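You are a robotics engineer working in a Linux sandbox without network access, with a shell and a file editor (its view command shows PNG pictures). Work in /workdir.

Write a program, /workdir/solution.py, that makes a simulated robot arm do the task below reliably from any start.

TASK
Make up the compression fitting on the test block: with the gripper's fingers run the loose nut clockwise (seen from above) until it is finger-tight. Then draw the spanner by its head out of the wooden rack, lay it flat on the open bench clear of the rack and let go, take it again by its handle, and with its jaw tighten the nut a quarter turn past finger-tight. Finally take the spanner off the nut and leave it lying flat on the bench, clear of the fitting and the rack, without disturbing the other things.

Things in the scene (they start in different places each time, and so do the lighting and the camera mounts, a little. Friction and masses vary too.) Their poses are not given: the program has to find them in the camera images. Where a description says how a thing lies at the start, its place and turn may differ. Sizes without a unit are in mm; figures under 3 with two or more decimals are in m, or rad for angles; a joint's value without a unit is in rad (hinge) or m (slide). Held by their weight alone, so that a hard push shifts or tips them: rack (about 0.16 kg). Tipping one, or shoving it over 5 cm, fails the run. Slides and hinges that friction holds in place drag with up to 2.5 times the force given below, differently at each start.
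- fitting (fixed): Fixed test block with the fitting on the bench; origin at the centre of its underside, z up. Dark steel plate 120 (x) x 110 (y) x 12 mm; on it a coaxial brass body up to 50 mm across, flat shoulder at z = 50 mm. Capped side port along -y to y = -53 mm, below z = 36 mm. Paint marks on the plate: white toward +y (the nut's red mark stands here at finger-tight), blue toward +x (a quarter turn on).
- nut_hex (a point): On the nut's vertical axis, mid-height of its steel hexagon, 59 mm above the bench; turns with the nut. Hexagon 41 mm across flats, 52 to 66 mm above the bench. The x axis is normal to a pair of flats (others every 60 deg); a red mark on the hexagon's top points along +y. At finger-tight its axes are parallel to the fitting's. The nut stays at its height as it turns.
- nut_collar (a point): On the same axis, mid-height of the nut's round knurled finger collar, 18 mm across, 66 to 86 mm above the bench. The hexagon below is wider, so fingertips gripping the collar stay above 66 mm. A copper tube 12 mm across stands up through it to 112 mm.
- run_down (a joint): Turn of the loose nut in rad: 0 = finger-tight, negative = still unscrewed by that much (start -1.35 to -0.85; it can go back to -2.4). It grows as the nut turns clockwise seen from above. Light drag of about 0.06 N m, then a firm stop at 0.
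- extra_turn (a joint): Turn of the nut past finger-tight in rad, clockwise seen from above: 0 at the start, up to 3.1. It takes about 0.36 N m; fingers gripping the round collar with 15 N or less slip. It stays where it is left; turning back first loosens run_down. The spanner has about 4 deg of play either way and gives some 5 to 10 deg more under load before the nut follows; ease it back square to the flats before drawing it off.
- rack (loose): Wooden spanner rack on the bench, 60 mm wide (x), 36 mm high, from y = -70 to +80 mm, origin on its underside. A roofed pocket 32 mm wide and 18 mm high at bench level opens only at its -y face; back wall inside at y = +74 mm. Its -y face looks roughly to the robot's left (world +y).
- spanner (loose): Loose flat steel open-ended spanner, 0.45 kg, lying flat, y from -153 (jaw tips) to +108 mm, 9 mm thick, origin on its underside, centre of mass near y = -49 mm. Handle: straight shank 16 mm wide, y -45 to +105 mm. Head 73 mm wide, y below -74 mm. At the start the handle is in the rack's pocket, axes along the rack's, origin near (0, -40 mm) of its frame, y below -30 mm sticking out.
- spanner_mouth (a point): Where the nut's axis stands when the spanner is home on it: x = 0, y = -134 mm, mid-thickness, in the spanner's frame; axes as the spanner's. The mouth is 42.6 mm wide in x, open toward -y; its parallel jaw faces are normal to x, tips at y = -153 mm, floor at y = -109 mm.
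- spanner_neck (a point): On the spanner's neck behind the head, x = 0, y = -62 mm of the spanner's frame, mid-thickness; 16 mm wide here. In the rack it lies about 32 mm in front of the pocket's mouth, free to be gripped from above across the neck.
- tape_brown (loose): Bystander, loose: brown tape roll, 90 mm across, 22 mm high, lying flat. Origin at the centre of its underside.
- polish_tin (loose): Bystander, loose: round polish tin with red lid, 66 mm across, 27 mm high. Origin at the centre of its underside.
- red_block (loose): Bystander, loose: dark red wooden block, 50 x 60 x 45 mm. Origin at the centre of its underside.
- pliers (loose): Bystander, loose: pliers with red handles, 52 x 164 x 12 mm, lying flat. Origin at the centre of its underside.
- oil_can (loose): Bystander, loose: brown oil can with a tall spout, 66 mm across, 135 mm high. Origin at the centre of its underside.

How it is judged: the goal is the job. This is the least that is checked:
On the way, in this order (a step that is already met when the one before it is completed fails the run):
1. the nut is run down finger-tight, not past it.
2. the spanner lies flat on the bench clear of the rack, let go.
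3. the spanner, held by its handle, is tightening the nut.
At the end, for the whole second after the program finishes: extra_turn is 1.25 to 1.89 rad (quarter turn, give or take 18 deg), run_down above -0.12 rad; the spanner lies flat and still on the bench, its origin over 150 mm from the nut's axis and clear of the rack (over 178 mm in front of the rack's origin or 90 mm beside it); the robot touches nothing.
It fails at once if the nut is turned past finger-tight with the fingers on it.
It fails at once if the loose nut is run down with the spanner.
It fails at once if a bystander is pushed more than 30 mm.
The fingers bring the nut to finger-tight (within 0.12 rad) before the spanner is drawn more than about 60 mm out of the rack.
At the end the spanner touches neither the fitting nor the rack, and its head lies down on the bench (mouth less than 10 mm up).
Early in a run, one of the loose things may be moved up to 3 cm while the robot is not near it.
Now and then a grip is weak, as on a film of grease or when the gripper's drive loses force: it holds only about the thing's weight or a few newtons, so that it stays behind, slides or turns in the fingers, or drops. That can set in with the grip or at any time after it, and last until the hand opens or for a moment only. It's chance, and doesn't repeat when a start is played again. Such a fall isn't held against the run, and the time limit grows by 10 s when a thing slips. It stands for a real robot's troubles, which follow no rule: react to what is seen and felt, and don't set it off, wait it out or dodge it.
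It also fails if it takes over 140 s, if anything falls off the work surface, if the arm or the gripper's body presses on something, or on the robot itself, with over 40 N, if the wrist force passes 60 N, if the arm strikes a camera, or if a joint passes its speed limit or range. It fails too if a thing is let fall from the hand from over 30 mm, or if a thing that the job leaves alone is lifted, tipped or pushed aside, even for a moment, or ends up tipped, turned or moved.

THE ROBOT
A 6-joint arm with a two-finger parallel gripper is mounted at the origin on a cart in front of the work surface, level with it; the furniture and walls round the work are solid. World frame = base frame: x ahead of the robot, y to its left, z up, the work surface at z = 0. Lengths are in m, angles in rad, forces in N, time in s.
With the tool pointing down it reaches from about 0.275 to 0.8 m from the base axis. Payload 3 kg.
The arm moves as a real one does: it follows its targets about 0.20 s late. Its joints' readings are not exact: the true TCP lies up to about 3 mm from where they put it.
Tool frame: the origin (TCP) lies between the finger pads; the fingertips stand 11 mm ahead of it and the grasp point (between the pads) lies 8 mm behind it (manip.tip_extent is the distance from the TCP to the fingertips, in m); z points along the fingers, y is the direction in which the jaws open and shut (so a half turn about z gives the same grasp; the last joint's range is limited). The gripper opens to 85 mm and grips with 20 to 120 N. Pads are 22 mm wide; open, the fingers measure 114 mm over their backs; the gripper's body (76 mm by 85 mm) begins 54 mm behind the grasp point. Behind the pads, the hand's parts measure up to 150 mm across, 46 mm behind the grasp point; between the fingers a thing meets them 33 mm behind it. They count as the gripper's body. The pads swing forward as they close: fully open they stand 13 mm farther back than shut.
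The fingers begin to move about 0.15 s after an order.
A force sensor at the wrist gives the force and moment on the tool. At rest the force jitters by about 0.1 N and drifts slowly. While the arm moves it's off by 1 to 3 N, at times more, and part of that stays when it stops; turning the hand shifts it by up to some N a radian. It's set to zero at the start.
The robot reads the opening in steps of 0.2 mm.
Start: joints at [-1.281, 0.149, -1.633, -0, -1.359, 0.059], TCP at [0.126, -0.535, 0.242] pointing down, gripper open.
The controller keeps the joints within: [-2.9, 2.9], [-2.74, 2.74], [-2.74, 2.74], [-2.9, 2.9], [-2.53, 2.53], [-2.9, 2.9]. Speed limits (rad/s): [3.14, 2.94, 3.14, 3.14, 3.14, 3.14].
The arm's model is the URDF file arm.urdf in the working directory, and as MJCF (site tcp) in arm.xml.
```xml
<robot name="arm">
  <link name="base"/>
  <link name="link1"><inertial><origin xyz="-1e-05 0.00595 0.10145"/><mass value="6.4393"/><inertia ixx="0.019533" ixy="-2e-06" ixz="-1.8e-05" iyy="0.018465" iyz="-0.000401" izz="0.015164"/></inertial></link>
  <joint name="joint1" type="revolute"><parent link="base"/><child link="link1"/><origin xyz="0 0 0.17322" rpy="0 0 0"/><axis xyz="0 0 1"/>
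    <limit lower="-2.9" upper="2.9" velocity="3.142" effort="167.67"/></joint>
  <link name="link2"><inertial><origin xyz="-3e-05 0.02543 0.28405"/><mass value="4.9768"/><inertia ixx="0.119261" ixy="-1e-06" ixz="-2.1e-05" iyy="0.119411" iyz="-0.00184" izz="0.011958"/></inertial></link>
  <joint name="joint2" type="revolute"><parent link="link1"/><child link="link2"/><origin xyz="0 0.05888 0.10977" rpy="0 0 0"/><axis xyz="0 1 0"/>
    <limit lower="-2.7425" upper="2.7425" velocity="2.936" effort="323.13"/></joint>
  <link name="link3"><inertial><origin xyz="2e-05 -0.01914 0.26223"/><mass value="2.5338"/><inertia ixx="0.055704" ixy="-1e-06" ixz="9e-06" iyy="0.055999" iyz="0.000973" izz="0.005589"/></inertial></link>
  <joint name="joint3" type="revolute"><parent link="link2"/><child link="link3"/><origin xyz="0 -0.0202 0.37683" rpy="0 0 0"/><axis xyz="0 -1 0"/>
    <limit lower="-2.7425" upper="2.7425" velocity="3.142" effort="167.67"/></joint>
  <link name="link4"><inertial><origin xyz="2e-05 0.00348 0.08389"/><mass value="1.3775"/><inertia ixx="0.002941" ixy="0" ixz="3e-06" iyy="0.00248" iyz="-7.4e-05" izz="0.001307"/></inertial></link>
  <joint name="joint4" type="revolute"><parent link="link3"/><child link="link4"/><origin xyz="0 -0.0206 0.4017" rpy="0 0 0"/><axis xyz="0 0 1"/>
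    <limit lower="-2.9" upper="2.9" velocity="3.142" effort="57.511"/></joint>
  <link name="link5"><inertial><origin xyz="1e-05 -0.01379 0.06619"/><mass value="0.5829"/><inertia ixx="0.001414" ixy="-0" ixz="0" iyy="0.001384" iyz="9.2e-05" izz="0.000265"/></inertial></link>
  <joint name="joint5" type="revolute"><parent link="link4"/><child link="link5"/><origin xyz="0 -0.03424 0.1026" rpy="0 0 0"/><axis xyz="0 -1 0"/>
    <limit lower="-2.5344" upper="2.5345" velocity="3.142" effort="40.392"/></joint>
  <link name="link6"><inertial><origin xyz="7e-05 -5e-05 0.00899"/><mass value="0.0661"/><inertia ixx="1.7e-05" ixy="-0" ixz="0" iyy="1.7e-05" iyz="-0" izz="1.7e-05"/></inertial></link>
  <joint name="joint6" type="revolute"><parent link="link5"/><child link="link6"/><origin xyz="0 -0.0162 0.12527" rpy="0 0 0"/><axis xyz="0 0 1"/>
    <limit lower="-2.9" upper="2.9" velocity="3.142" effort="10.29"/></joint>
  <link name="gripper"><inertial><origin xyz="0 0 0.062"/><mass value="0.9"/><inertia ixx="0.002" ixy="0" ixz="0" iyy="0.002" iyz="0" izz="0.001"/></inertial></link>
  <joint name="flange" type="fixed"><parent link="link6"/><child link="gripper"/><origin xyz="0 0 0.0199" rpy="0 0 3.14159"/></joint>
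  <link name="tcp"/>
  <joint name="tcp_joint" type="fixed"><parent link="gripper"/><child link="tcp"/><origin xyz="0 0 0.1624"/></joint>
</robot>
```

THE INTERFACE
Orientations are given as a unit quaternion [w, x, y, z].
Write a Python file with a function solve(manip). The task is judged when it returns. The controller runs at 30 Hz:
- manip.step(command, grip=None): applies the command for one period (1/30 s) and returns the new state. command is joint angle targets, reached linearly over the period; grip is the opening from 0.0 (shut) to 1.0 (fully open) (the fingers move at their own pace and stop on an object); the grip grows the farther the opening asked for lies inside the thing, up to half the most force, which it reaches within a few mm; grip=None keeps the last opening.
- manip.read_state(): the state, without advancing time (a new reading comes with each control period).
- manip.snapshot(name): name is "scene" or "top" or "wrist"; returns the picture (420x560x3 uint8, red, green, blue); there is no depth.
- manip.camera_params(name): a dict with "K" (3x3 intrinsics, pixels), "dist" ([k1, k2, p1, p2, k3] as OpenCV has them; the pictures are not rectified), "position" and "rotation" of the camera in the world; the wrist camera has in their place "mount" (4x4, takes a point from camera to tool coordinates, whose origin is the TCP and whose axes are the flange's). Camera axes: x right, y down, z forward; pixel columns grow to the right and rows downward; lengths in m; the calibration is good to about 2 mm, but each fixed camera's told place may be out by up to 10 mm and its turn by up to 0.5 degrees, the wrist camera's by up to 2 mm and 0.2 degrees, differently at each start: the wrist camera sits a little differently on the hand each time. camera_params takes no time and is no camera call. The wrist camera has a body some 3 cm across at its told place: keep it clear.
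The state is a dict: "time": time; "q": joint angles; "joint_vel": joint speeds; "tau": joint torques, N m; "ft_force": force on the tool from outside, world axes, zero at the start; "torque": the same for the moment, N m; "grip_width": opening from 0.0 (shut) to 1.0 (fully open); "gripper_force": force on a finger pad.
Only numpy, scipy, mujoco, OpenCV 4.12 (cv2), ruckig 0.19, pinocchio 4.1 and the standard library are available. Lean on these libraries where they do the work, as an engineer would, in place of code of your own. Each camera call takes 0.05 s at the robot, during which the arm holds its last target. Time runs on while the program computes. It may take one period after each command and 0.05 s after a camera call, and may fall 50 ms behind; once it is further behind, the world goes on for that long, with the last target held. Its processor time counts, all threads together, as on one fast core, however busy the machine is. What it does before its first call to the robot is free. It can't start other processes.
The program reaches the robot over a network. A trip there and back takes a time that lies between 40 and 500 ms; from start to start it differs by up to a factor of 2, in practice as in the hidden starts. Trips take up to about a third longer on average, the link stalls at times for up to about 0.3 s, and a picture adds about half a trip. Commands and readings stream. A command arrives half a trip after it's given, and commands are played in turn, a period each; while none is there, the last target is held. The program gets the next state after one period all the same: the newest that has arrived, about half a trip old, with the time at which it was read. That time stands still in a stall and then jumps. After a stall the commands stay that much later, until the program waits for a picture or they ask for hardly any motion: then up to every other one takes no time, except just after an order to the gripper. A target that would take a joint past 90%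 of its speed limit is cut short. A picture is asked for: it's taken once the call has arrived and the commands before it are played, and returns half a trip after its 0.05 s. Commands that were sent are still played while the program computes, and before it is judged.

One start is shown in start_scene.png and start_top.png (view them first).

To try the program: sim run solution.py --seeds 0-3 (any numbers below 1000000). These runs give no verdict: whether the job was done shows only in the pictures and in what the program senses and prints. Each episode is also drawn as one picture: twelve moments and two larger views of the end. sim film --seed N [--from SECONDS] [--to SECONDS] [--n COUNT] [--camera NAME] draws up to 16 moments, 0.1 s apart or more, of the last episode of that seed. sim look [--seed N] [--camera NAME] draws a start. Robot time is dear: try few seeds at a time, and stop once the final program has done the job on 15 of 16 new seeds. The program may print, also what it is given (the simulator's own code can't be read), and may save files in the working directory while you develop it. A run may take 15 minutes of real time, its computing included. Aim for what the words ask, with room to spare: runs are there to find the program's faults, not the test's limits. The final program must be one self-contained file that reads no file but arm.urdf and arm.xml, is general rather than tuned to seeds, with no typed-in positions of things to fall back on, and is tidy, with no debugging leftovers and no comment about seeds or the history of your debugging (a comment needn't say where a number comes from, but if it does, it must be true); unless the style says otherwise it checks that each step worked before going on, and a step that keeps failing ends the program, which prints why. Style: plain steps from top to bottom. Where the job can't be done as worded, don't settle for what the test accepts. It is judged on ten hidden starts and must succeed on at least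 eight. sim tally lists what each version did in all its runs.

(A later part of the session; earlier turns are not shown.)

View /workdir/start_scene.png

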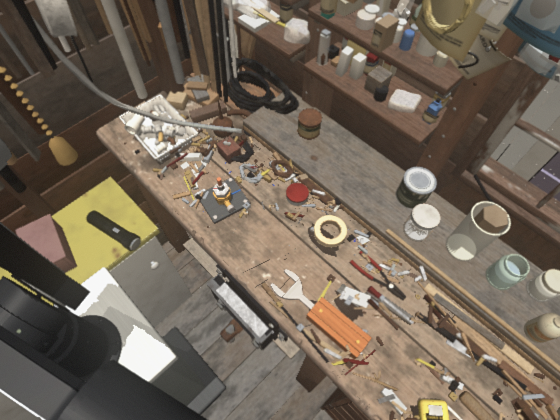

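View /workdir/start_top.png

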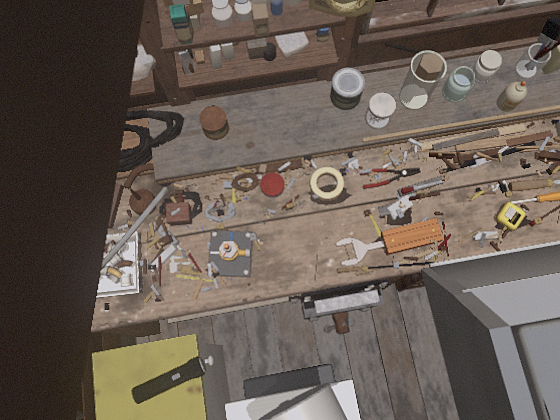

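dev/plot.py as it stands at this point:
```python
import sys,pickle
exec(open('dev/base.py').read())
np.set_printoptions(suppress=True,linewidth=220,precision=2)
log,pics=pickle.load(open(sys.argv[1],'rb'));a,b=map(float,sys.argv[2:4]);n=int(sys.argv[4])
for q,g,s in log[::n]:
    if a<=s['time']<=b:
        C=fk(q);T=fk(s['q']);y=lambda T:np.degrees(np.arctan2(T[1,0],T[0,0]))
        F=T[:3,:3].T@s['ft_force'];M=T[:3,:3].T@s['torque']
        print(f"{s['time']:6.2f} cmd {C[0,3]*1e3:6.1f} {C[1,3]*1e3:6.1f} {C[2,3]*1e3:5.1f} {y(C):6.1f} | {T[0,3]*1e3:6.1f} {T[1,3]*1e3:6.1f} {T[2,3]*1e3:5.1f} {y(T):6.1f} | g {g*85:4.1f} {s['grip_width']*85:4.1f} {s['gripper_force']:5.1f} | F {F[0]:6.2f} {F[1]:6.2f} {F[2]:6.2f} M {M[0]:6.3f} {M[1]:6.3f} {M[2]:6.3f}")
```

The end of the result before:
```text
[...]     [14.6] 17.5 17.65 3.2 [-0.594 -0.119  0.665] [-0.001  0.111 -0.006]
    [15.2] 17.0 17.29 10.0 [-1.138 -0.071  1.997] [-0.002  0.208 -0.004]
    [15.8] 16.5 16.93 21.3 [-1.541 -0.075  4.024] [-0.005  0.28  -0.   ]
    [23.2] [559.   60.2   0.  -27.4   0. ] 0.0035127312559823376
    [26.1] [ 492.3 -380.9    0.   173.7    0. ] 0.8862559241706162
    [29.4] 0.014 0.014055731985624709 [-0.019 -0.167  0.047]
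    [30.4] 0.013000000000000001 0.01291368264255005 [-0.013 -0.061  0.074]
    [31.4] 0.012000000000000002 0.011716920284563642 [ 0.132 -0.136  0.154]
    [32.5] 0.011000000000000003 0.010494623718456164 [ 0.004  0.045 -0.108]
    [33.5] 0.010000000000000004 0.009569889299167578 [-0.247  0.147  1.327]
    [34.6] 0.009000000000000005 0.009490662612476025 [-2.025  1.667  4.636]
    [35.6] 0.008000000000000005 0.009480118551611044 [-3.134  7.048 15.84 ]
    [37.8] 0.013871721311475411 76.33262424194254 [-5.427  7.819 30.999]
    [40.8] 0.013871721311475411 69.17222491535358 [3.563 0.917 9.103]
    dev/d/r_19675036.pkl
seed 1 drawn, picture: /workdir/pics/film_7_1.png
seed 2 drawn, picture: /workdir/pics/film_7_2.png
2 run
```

```bash
cd /workdir; python dev/plot.py dev/d/r_19675036.pkl 15.5 21 4; python dev/plot.py dev/d/r_19675036.pkl 31 46 5; python -c "
import pickle,cv2,numpy as np
rows=[np.hstack([p[1] for p in pickle.load(open(f,'rb'))[1][i:]]) for f,i in (('dev/d/r_19675036.pkl',3),('dev/d/r_19674646.pkl',3))]
cv2.imwrite('/tmp/a.png',np.vstack(rows)[...,::-1])"
```

View /tmp/a.png

```text
 15.52 cmd  559.1   60.2  82.0   90.0 |  559.1   60.2  82.0   90.0 | g 16.5 17.3  13.1 | F   0.61  -2.50  -2.77 M  0.221 -0.008 -0.010
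 15.68 cmd  559.1   60.2  82.0   90.0 |  559.1   60.2  82.0   90.0 | g 16.5 17.3  13.1 | F   0.69  -2.36  -2.62 M  0.219 -0.003 -0.011
 15.79 cmd  559.1   60.2  82.0   90.0 |  559.1   60.2  82.0   90.0 | g 16.5 16.9  21.3 | F   0.68  -2.78  -4.08 M  0.271 -0.010 -0.009
 15.85 cmd  559.1   60.2  82.0   90.0 |  559.1   60.2  82.0   90.0 | g 16.5 16.9  21.3 | F   0.70  -2.82  -4.13 M  0.266 -0.008 -0.014
 16.08 cmd  559.1   60.2  82.0   89.1 |  559.1   60.2  82.0   90.0 | g 16.5 16.9  21.3 | F   0.77  -2.81  -4.08 M  0.267 -0.007 -0.009
 16.17 cmd  559.1   60.2  82.0   85.6 |  559.1   60.2  82.0   90.0 | g 16.5 16.9  21.3 | F   0.72  -2.73  -4.07 M  0.264 -0.007 -0.009
 16.28 cmd  559.1   60.2  82.0   81.7 |  559.1   60.2  82.0   90.0 | g 16.5 16.9  21.3 | F   0.81  -2.68  -3.89 M  0.273 -0.008 -0.004
 16.48 cmd  559.1   60.2  82.0   77.9 |  559.1   60.2  82.0   89.8 | g 16.5 16.9  21.2 | F   0.66  -2.70  -4.17 M  0.265 -0.014 -0.053
 16.61 cmd  559.1   60.2  82.0   74.1 |  559.1   60.2  82.0   88.3 | g 16.5 16.9  21.2 | F   0.88  -2.73  -3.99 M  0.247 -0.028 -0.130
 16.71 cmd  559.1   60.2  82.0   70.3 |  559.1   60.2  82.0   86.2 | g 16.5 16.9  21.2 | F   0.46  -2.71  -3.86 M  0.215 -0.025 -0.130
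 16.79 cmd  559.1   60.2  82.0   66.5 |  559.1   60.2  82.0   84.1 | g 16.5 16.9  21.2 | F   0.30  -2.41  -3.85 M  0.188 -0.041 -0.127
 17.01 cmd  559.1   60.2  82.0   62.6 |  559.1   60.2  82.0   78.1 | g 16.5 16.9  21.2 | F   0.50  -1.47  -3.64 M  0.104 -0.052 -0.126
 17.15 cmd  559.1   60.2  82.0   58.8 |  559.1   60.2  82.0   74.5 | g 16.5 16.9  21.2 | F   0.38  -1.93  -3.58 M  0.048 -0.058 -0.124
 17.28 cmd  559.1   60.2  82.0   55.0 |  559.1   60.2  82.0   71.7 | g 16.5 16.9  21.2 | F   0.38  -1.31  -3.82 M  0.002 -0.066 -0.126
 17.41 cmd  559.1   60.2  82.0   51.2 |  559.1   60.2  82.0   68.6 | g 16.5 16.9  21.2 | F   0.60  -1.30  -3.49 M -0.048 -0.059 -0.125
 17.53 cmd  559.1   60.2  82.0   47.4 |  559.1   60.2  82.0   65.1 | g 16.5 16.9  21.2 | F   0.55  -0.76  -3.55 M -0.095 -0.050 -0.130
 17.67 cmd  559.1   60.2  82.0   43.5 |  559.1   60.2  82.0   61.4 | g 16.5 16.9  21.2 | F   0.11  -0.77  -3.26 M -0.144 -0.039 -0.122
 17.81 cmd  559.1   60.2  82.0   39.7 |  559.1   60.2  82.0   57.3 | g 16.5 16.9  21.2 | F   0.48  -0.21  -3.40 M -0.210 -0.026 -0.120
 17.93 cmd  559.1   60.2  82.0   35.9 |  559.2   60.2  82.0   53.8 | g 16.5 16.9  21.2 | F   0.08   0.08  -3.24 M -0.265 -0.008 -0.119
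 18.08 cmd  559.1   60.2  82.0   32.1 |  559.2   60.2  82.1   49.5 | g 16.5 16.9  21.2 | F   0.53   0.39  -3.32 M -0.334  0.021 -0.120
 18.21 cmd  559.1   60.2  82.0   28.3 |  559.2   60.2  82.1   45.9 | g 16.5 16.9  21.2 | F   0.58   1.03  -3.03 M -0.379  0.046 -0.123
 18.33 cmd  559.1   60.2  82.0   24.5 |  559.2   60.2  82.0   42.3 | g 16.5 16.9  21.2 | F   0.75   1.09  -2.90 M -0.425  0.074 -0.126
 18.48 cmd  559.1   60.2  82.0   22.0 |  559.2   60.2  82.1   38.3 | g 16.5 16.9  21.2 | F   1.09   1.19  -2.82 M -0.482  0.105 -0.113
 18.59 cmd  559.1   60.2  82.0   21.9 |  559.2   60.2  82.1   34.9 | g 16.5 16.9  21.2 | F   0.87   1.41  -2.62 M -0.530  0.136 -0.115
 18.73 cmd  559.1   60.2  82.0   21.9 |  559.2   60.2  82.1   31.1 | g 16.5 16.9  21.2 | F   1.06   1.66  -3.05 M -0.538  0.105 -0.119
 18.84 cmd  559.1   60.2  82.0   21.9 |  559.2   60.2  82.0   27.8 | g 16.5 16.9  21.2 | F  -0.48   1.41  -3.36 M -0.472 -0.188 -0.108
 18.97 cmd  559.1   60.2  82.0   21.9 |  559.3   60.2  82.0   24.6 | g 16.5 16.9  21.2 | F  -0.60   1.35  -3.30 M -0.530 -0.154 -0.114
 19.15 cmd  559.1   60.2  82.0   21.9 |  559.3   60.2  82.0   22.5 | g 16.5 16.9  21.2 | F   0.29   1.95  -3.03 M -0.587  0.059 -0.405
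 19.27 cmd  559.1   60.2  82.0   21.9 |  559.3   60.2  82.1   22.1 | g 16.5 16.9  21.2 | F   1.26   2.03  -2.66 M -0.607  0.244 -0.413
 19.42 cmd  559.1   60.2  82.0   21.9 |  559.3   60.2  82.1   21.9 | g 16.5 16.9  21.2 | F   1.84   1.97  -2.35 M -0.604  0.330 -0.419
 19.52 cmd  559.1   60.2  82.0   21.9 |  559.3   60.2  82.1   21.9 | g 16.5 16.9  21.2 | F   1.95   1.98  -2.49 M -0.608  0.335 -0.426
 19.58 cmd  559.1   60.2  82.0   21.9 |  559.3   60.2  82.1   21.9 | g 16.5 16.9  21.2 | F   1.84   1.86  -2.46 M -0.611  0.338 -0.423
 19.82 cmd  559.1   60.2  82.0   21.9 |  559.3   60.2  82.1   21.9 | g 34.0 16.9  21.2 | F   2.30   1.99  -2.25 M -0.609  0.422 -0.399
 19.93 cmd  559.1   60.2  82.0   21.9 |  559.3   60.2  82.1   21.9 | g 34.0 16.9  21.2 | F   2.29   2.07  -2.24 M -0.611  0.429 -0.403
 20.03 cmd  559.1   60.2  82.0   21.9 |  559.3   60.2  82.1   21.9 | g 34.0 16.9  21.2 | F   2.32   1.99  -2.43 M -0.604  0.425 -0.399
 20.18 cmd  559.1   60.2  82.0   21.9 |  559.3   60.2  82.1   21.9 | g 34.0 16.9  21.2 | F   2.19   1.82  -2.33 M -0.609  0.430 -0.404
 20.33 cmd  559.1   60.2  82.0   21.9 |  559.0   60.2  81.9   21.8 | g 34.0 31.3   0.0 | F   0.01  -0.97  -0.33 M -0.010 -0.004  0.001
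 20.48 cmd  559.1   60.2  83.6   21.9 |  559.0   60.2  81.8   21.8 | g 34.0 34.0   0.0 | F   0.07  -1.17  -0.07 M -0.003  0.003 -0.001
 20.56 cmd  559.1   60.2  92.7   21.9 |  559.0   60.2  81.8   21.8 | g 34.0 34.0   0.0 | F   0.09  -1.14  -0.19 M -0.016 -0.001  0.002
 20.65 cmd  559.1   60.2 109.3   21.9 |  559.0   60.2  81.8   21.8 | g 34.0 34.0   0.0 | F  -0.09  -1.10  -0.03 M -0.006 -0.002  0.001
 20.88 cmd  559.1   60.2 125.4   21.9 |  559.0   60.2  81.8   21.8 | g 34.0 34.0   0.0 | F   0.10  -1.19  -0.09 M -0.007 -0.004  0.004
 20.93 cmd  559.1   60.2 133.8   21.9 |  559.0   60.2  81.8   21.8 | g 34.0 34.0   0.0 | F   0.13  -1.18  -0.07 M -0.005 -0.001  0.004
 31.06 cmd  498.9 -321.3  12.0   83.7 |  499.0 -321.3  12.8   83.7 | g 34.0 34.0   0.0 | F   0.62  -1.22  -0.09 M -0.017 -0.005 -0.006
 31.26 cmd  498.9 -321.3  12.0   83.7 |  498.7 -321.1  12.4   83.7 | g 34.0 34.0   0.0 | F   0.63  -1.33  -0.10 M -0.013 -0.008 -0.013
 31.38 cmd  498.9 -321.3  12.0   83.7 |  498.7 -321.1  12.2   83.7 | g 34.0 34.0   0.0 | F   0.65  -1.32  -0.28 M -0.010 -0.008 -0.006
 31.55 cmd  498.9 -321.3  11.5   83.7 |  498.4 -321.0  11.5   83.7 | g 34.0 34.0   0.0 | F   0.85  -1.45   0.10 M -0.014 -0.003 -0.012
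 31.69 cmd  498.9 -321.3  11.0   83.7 |  498.5 -321.0  11.5   83.7 | g 34.0 34.0   0.0 | F   0.79  -1.40  -0.07 M -0.010 -0.002 -0.008
 31.88 cmd  498.9 -321.3  11.0   83.7 |  498.4 -321.0  11.5   83.7 | g 34.0 34.0   0.0 | F   0.83  -1.28  -0.06 M -0.010 -0.003 -0.010
 32.07 cmd  498.9 -321.3  11.0   83.7 |  498.7 -321.1  11.5   83.7 | g 34.0 34.0   0.0 | F   0.77  -1.35  -0.03 M -0.011 -0.007 -0.007
 32.24 cmd  498.9 -321.3  11.0   83.7 |  498.9 -321.2  11.5   83.7 | g 34.0 34.0   0.0 | F   0.70  -1.40   0.01 M -0.008 -0.009 -0.013
 32.40 cmd  498.9 -321.3  11.0   83.7 |  498.6 -321.0  10.6   83.7 | g 34.0 34.0   0.0 | F   0.65  -1.42   0.10 M -0.007 -0.007 -0.007
 32.58 cmd  498.9 -321.3  10.5   83.7 |  498.5 -321.0  10.5   83.7 | g 34.0 34.0   0.0 | F   0.58  -1.57  -0.06 M -0.009 -0.007 -0.006
 32.71 cmd  498.9 -321.3  10.0   83.7 |  498.5 -321.0  10.5   83.7 | g 34.0 34.0   0.0 | F   0.65  -1.50  -0.14 M -0.012 -0.005 -0.005
 32.90 cmd  498.9 -321.3  10.0   83.7 |  498.5 -321.0  10.5   83.7 | g 34.0 34.0   0.0 | F   0.73  -1.51   0.02 M -0.014 -0.004 -0.006
 33.08 cmd  498.9 -321.3  10.0   83.7 |  498.7 -321.1  10.5   83.7 | g 34.0 34.0   0.0 | F   0.55  -1.54  -0.13 M -0.015 -0.009 -0.007
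 33.20 cmd  498.9 -321.3  10.0   83.7 |  498.8 -321.2  10.2   83.7 | g 34.0 34.0   0.0 | F   0.66  -1.45   0.00 M -0.013 -0.003 -0.008
 33.40 cmd  498.9 -321.3  10.0   83.7 |  498.6 -321.1   9.6   83.7 | g 34.0 34.0   0.7 | F   0.75  -1.69  -1.56 M -0.016  0.032 -0.010
 33.56 cmd  498.9 -321.3  10.0   83.7 |  498.6 -321.1   9.6   83.7 | g 34.0 34.0   0.6 | F   0.86  -1.48  -1.41 M -0.010  0.028 -0.009
 33.69 cmd  498.9 -321.3   9.0   83.7 |  498.6 -321.1   9.6   83.7 | g 34.0 34.0   0.6 | F   0.83  -1.75  -1.43 M -0.010  0.028 -0.010
 33.91 cmd  498.9 -321.3   9.0   83.7 |  498.6 -321.1   9.6   83.7 | g 34.0 34.0   0.6 | F   0.68  -1.64  -1.48 M -0.011  0.025 -0.013
 34.08 cmd  498.9 -321.3   9.0   83.7 |  498.6 -321.1   9.6   83.7 | g 34.0 34.0   0.6 | F   0.84  -1.67  -1.48 M -0.009  0.026 -0.010
 34.26 cmd  498.9 -321.3   9.0   83.7 |  498.9 -321.2   9.6   83.7 | g 34.0 34.0   1.2 | F   1.70  -3.57  -2.48 M  0.408  0.174  0.004
 34.41 cmd  498.9 -321.3   9.0   83.7 |  498.9 -321.2   9.6   83.7 | g 34.0 34.0   1.1 | F   1.67  -3.66  -2.42 M  0.409  0.188  0.005
 34.56 cmd  498.9 -321.3   9.0   83.7 |  498.9 -321.2   9.5   83.7 | g 34.0 34.0   7.1 | F   4.17  -3.79 -14.33 M  0.431  0.662  0.017
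 34.73 cmd  498.9 -321.3   8.0   83.7 |  498.8 -321.2   9.5   83.7 | g 34.0 34.0   7.2 | F   6.21  -2.91 -14.59 M  0.303  1.066  0.026
 34.90 cmd  498.9 -321.3   8.0   83.7 |  498.8 -321.2   9.5   83.7 | g 34.0 34.0   7.2 | F   6.16  -3.21 -14.44 M  0.309  1.073  0.026
 35.08 cmd  498.9 -321.3   8.0   83.7 |  498.8 -321.2   9.5   83.7 | g 34.0 34.0   7.2 | F   6.12  -3.04 -14.44 M  0.298  1.066  0.026
 35.21 cmd  498.9 -321.3   8.0   83.7 |  498.9 -321.2   9.5   83.7 | g 34.0 34.0   7.5 | F   6.76  -3.99 -14.96 M  0.472  1.146  0.024
 35.38 cmd  498.9 -321.3   8.0   83.7 |  498.9 -321.3   9.5   83.7 | g 34.0 34.0   8.0 | F   7.14  -5.13 -16.08 M  0.742  1.277  0.026
 35.57 cmd  498.9 -321.3   8.0   83.7 |  498.9 -321.3   9.5   83.7 | g 34.0 34.0   8.0 | F   7.34  -5.39 -15.97 M  0.735  1.279  0.028
 35.75 cmd  498.9 -321.3   9.3   83.7 |  498.9 -321.3   9.5   83.7 | g 34.0 34.0   8.0 | F   7.33  -5.30 -16.07 M  0.737  1.283  0.019
 35.91 cmd  498.9 -321.3  12.0   83.7 |  498.9 -321.3   9.5   83.7 | g 34.0 34.0   8.0 | F   7.44  -5.31 -15.98 M  0.740  1.286  0.027
 36.08 cmd  498.9 -321.3  12.0   83.7 |  498.9 -321.3   9.5   83.7 | g 34.0 34.0   8.0 | F   7.35  -5.25 -15.97 M  0.738  1.282  0.027
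 36.22 cmd  498.9 -321.3  12.0   83.7 |  498.9 -321.3   9.5   83.7 | g 34.0 34.0   8.0 | F   7.36  -5.17 -15.94 M  0.738  1.287  0.021
 36.42 cmd  498.9 -321.3  12.0   83.7 |  498.9 -321.3   9.5   83.7 | g 34.0 34.0   8.0 | F   7.38  -5.26 -15.98 M  0.741  1.281  0.025
 36.59 cmd  498.9 -321.3  12.0   83.7 |  498.9 -321.3   9.5   83.7 | g  0.0 34.0   8.0 | F   7.39  -5.09 -16.07 M  0.739  1.284  0.024
 36.73 cmd  498.9 -321.3  12.0   83.7 |  498.9 -321.3   9.5   83.7 | g  0.0 34.0   8.0 | F   7.33  -5.18 -15.98 M  0.738  1.288  0.022
 36.92 cmd  498.9 -321.3  12.0   83.7 |  498.9 -321.3   9.5   83.7 | g  0.0 34.0   8.0 | F   7.32  -5.25 -16.05 M  0.737  1.284  0.027
 37.08 cmd  498.9 -321.3  12.0   83.7 |  499.7 -322.0  10.3   83.7 | g  0.0 22.2  13.2 | F   3.09  -4.90 -26.73 M  0.667  0.605 -0.030
 37.19 cmd  498.9 -321.3  12.0   83.7 |  500.1 -322.4  10.7   83.7 | g  0.0 13.9  76.2 | F   7.63  -7.49 -31.02 M  1.238  1.338  0.036
 37.39 cmd  498.9 -321.3  12.0   83.7 |  500.1 -322.4  10.7   83.7 | g  0.0 13.9  76.3 | F   7.92  -7.60 -31.37 M  1.240  1.364  0.040
 37.58 cmd  498.9 -321.3  12.0   83.7 |  500.1 -322.4  10.7   83.7 | g  0.0 13.9  76.3 | F   7.95  -7.40 -31.38 M  1.247  1.361  0.041
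 37.59 cmd  498.9 -321.3  12.0   83.7 |  500.1 -322.4  10.7   83.7 | g  0.0 13.9  76.3 | F   7.82  -7.58 -31.21 M  1.248  1.359  0.041
 37.83 cmd  498.9 -321.3  12.0   83.7 |  500.1 -322.4  10.7   83.7 | g  0.0 13.9  76.3 | F   7.95  -7.50 -31.30 M  1.249  1.358  0.037
 38.06 cmd  498.9 -321.3  12.0   83.7 |  500.1 -322.4  10.7   83.7 | g  0.0 13.9  76.3 | F   8.04  -7.62 -31.36 M  1.243  1.358  0.033
 38.22 cmd  498.9 -321.3  12.0   83.7 |  500.1 -322.4  10.7   83.7 | g  0.0 13.9  76.3 | F   7.73  -7.66 -31.29 M  1.254  1.365  0.033
 38.38 cmd  498.9 -321.3  12.0   83.7 |  500.1 -322.4  10.7   83.7 | g  0.0 13.9  76.3 | F   7.85  -7.62 -31.31 M  1.247  1.360  0.036
 38.58 cmd  498.9 -321.3  12.0   83.7 |  500.1 -322.4  10.7   83.7 | g  0.0 13.9  76.3 | F   7.85  -7.58 -31.51 M  1.252  1.365  0.035
 38.76 cmd  498.9 -321.3  12.0   83.7 |  500.1 -322.4  10.7   83.7 | g  0.0 13.9  76.3 | F   7.78  -7.59 -31.22 M  1.245  1.361  0.044
 39.48 cmd  498.9 -321.3  12.2   83.7 |  500.1 -322.4  10.7   83.7 | g  0.0 13.9  76.3 | F   7.79  -7.73 -31.37 M  1.247  1.362  0.040
 39.63 cmd  498.9 -321.3  15.2   83.7 |  500.1 -322.4  10.7   83.7 | g  0.0 13.9  76.3 | F   7.93  -7.58 -31.20 M  1.250  1.360  0.036
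 39.80 cmd  498.9 -321.3  16.0   83.7 |  500.1 -322.4  10.7   83.7 | g  0.0 13.9  76.3 | F   7.79  -7.60 -31.29 M  1.242  1.364  0.041
 39.95 cmd  498.9 -321.3  16.0   83.7 |  500.1 -322.4  10.7   83.7 | g  0.0 13.9  76.3 | F   7.74  -7.11 -31.04 M  1.191  1.326  0.039
 40.13 cmd  498.9 -321.3  16.0   83.7 |  500.0 -322.3  10.8   83.7 | g  0.0 13.9  70.0 | F   3.11  -0.09 -10.78 M -0.218  0.462  0.034
 40.30 cmd  498.9 -321.3  16.0   83.7 |  500.0 -322.3  10.8   83.7 | g  0.0 13.9  69.2 | F   2.13   1.99  -9.01 M -0.644  0.249  0.024
 40.48 cmd  498.9 -321.3  16.0   83.7 |  500.0 -322.3  10.8   83.7 | g  0.0 13.9  69.2 | F   1.95   1.85  -9.29 M -0.644  0.248  0.026
 40.58 cmd  498.9 -321.3  16.0   83.7 |  500.0 -322.3  10.8   83.7 | g  0.0 13.9  69.2 | F   1.81   2.01  -9.18 M -0.647  0.250  0.026
 40.78 cmd  498.9 -321.3  16.0   83.7 |  500.0 -322.3  10.8   83.7 | g  0.0 13.9  69.2 | F   2.05   2.19  -9.31 M -0.647  0.250  0.023
 40.96 cmd  498.9 -321.3  16.0   83.7 |  500.0 -322.3  10.8   83.7 | g  0.0 13.9  69.2 | F   1.95   2.09  -9.24 M -0.642  0.249  0.031
 41.11 cmd  498.9 -321.3  16.0   83.7 |  500.0 -322.3  10.8   83.7 | g  0.0 13.9  69.2 | F   2.02   2.05  -9.16 M -0.645  0.249  0.021
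 41.29 cmd  498.9 -321.3  16.0   83.7 |  500.0 -322.3  10.8   83.7 | g  0.0 13.9  69.2 | F   2.00   1.98  -9.25 M -0.653  0.250  0.027
 41.48 cmd  498.9 -321.3  16.0   83.7 |  500.0 -322.3  10.8   83.7 | g  0.0 13.9  69.2 | F   1.99   2.11  -9.18 M -0.643  0.247  0.023
 41.62 cmd  498.9 -321.3  16.0   83.7 |  500.0 -322.3  10.8   83.7 | g  0.0 13.9  69.2 | F   2.05   2.06  -9.23 M -0.646  0.255  0.021
 41.79 cmd  498.9 -321.3  16.0   83.7 |  500.0 -322.3  10.8   83.7 | g  0.0 13.9  69.2 | F   2.06   2.05  -9.27 M -0.648  0.247  0.022
 42.48 cmd  498.9 -321.3  14.1   83.7 |  500.0 -322.3  10.8   83.7 | g  0.0 13.9  69.2 | F   1.99   1.96  -9.14 M -0.649  0.253  0.030
 42.66 cmd  498.9 -321.3  12.0   83.7 |  500.0 -322.3  10.8   83.7 | g  0.0 13.9  69.2 | F   2.02   1.97  -9.22 M -0.635  0.251  0.018
 42.83 cmd  498.9 -321.3  12.0   83.7 |  500.0 -322.3  10.8   83.7 | g  0.0 13.9  69.2 | F   2.18   2.05  -9.26 M -0.650  0.250  0.027
 42.99 cmd  498.9 -321.3  12.0   83.7 |  500.0 -322.3  10.8   83.7 | g  0.0 13.9  69.2 | F   2.04   2.00  -9.24 M -0.652  0.250  0.025
 43.10 cmd  498.9 -321.3  12.0   83.7 |  500.0 -322.3  10.8   83.7 | g  0.0 13.9  69.2 | F   2.08   2.00  -9.26 M -0.646  0.254  0.030
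 43.31 cmd  498.9 -321.3  12.0   83.7 |  500.0 -322.3  10.8   83.7 | g  0.0 13.9  69.2 | F   2.03   1.99  -9.12 M -0.655  0.251  0.020
 43.46 cmd  498.9 -321.3  12.0   83.7 |  500.0 -322.3  10.8   83.7 | g  0.0 13.9  69.2 | F   2.17   2.09  -9.17 M -0.644  0.252  0.029
 43.66 cmd  498.9 -321.3  12.0   83.7 |  500.0 -322.3  10.8   83.7 | g  0.0 13.9  69.2 | F   1.99   1.95  -9.38 M -0.649  0.248  0.027
```

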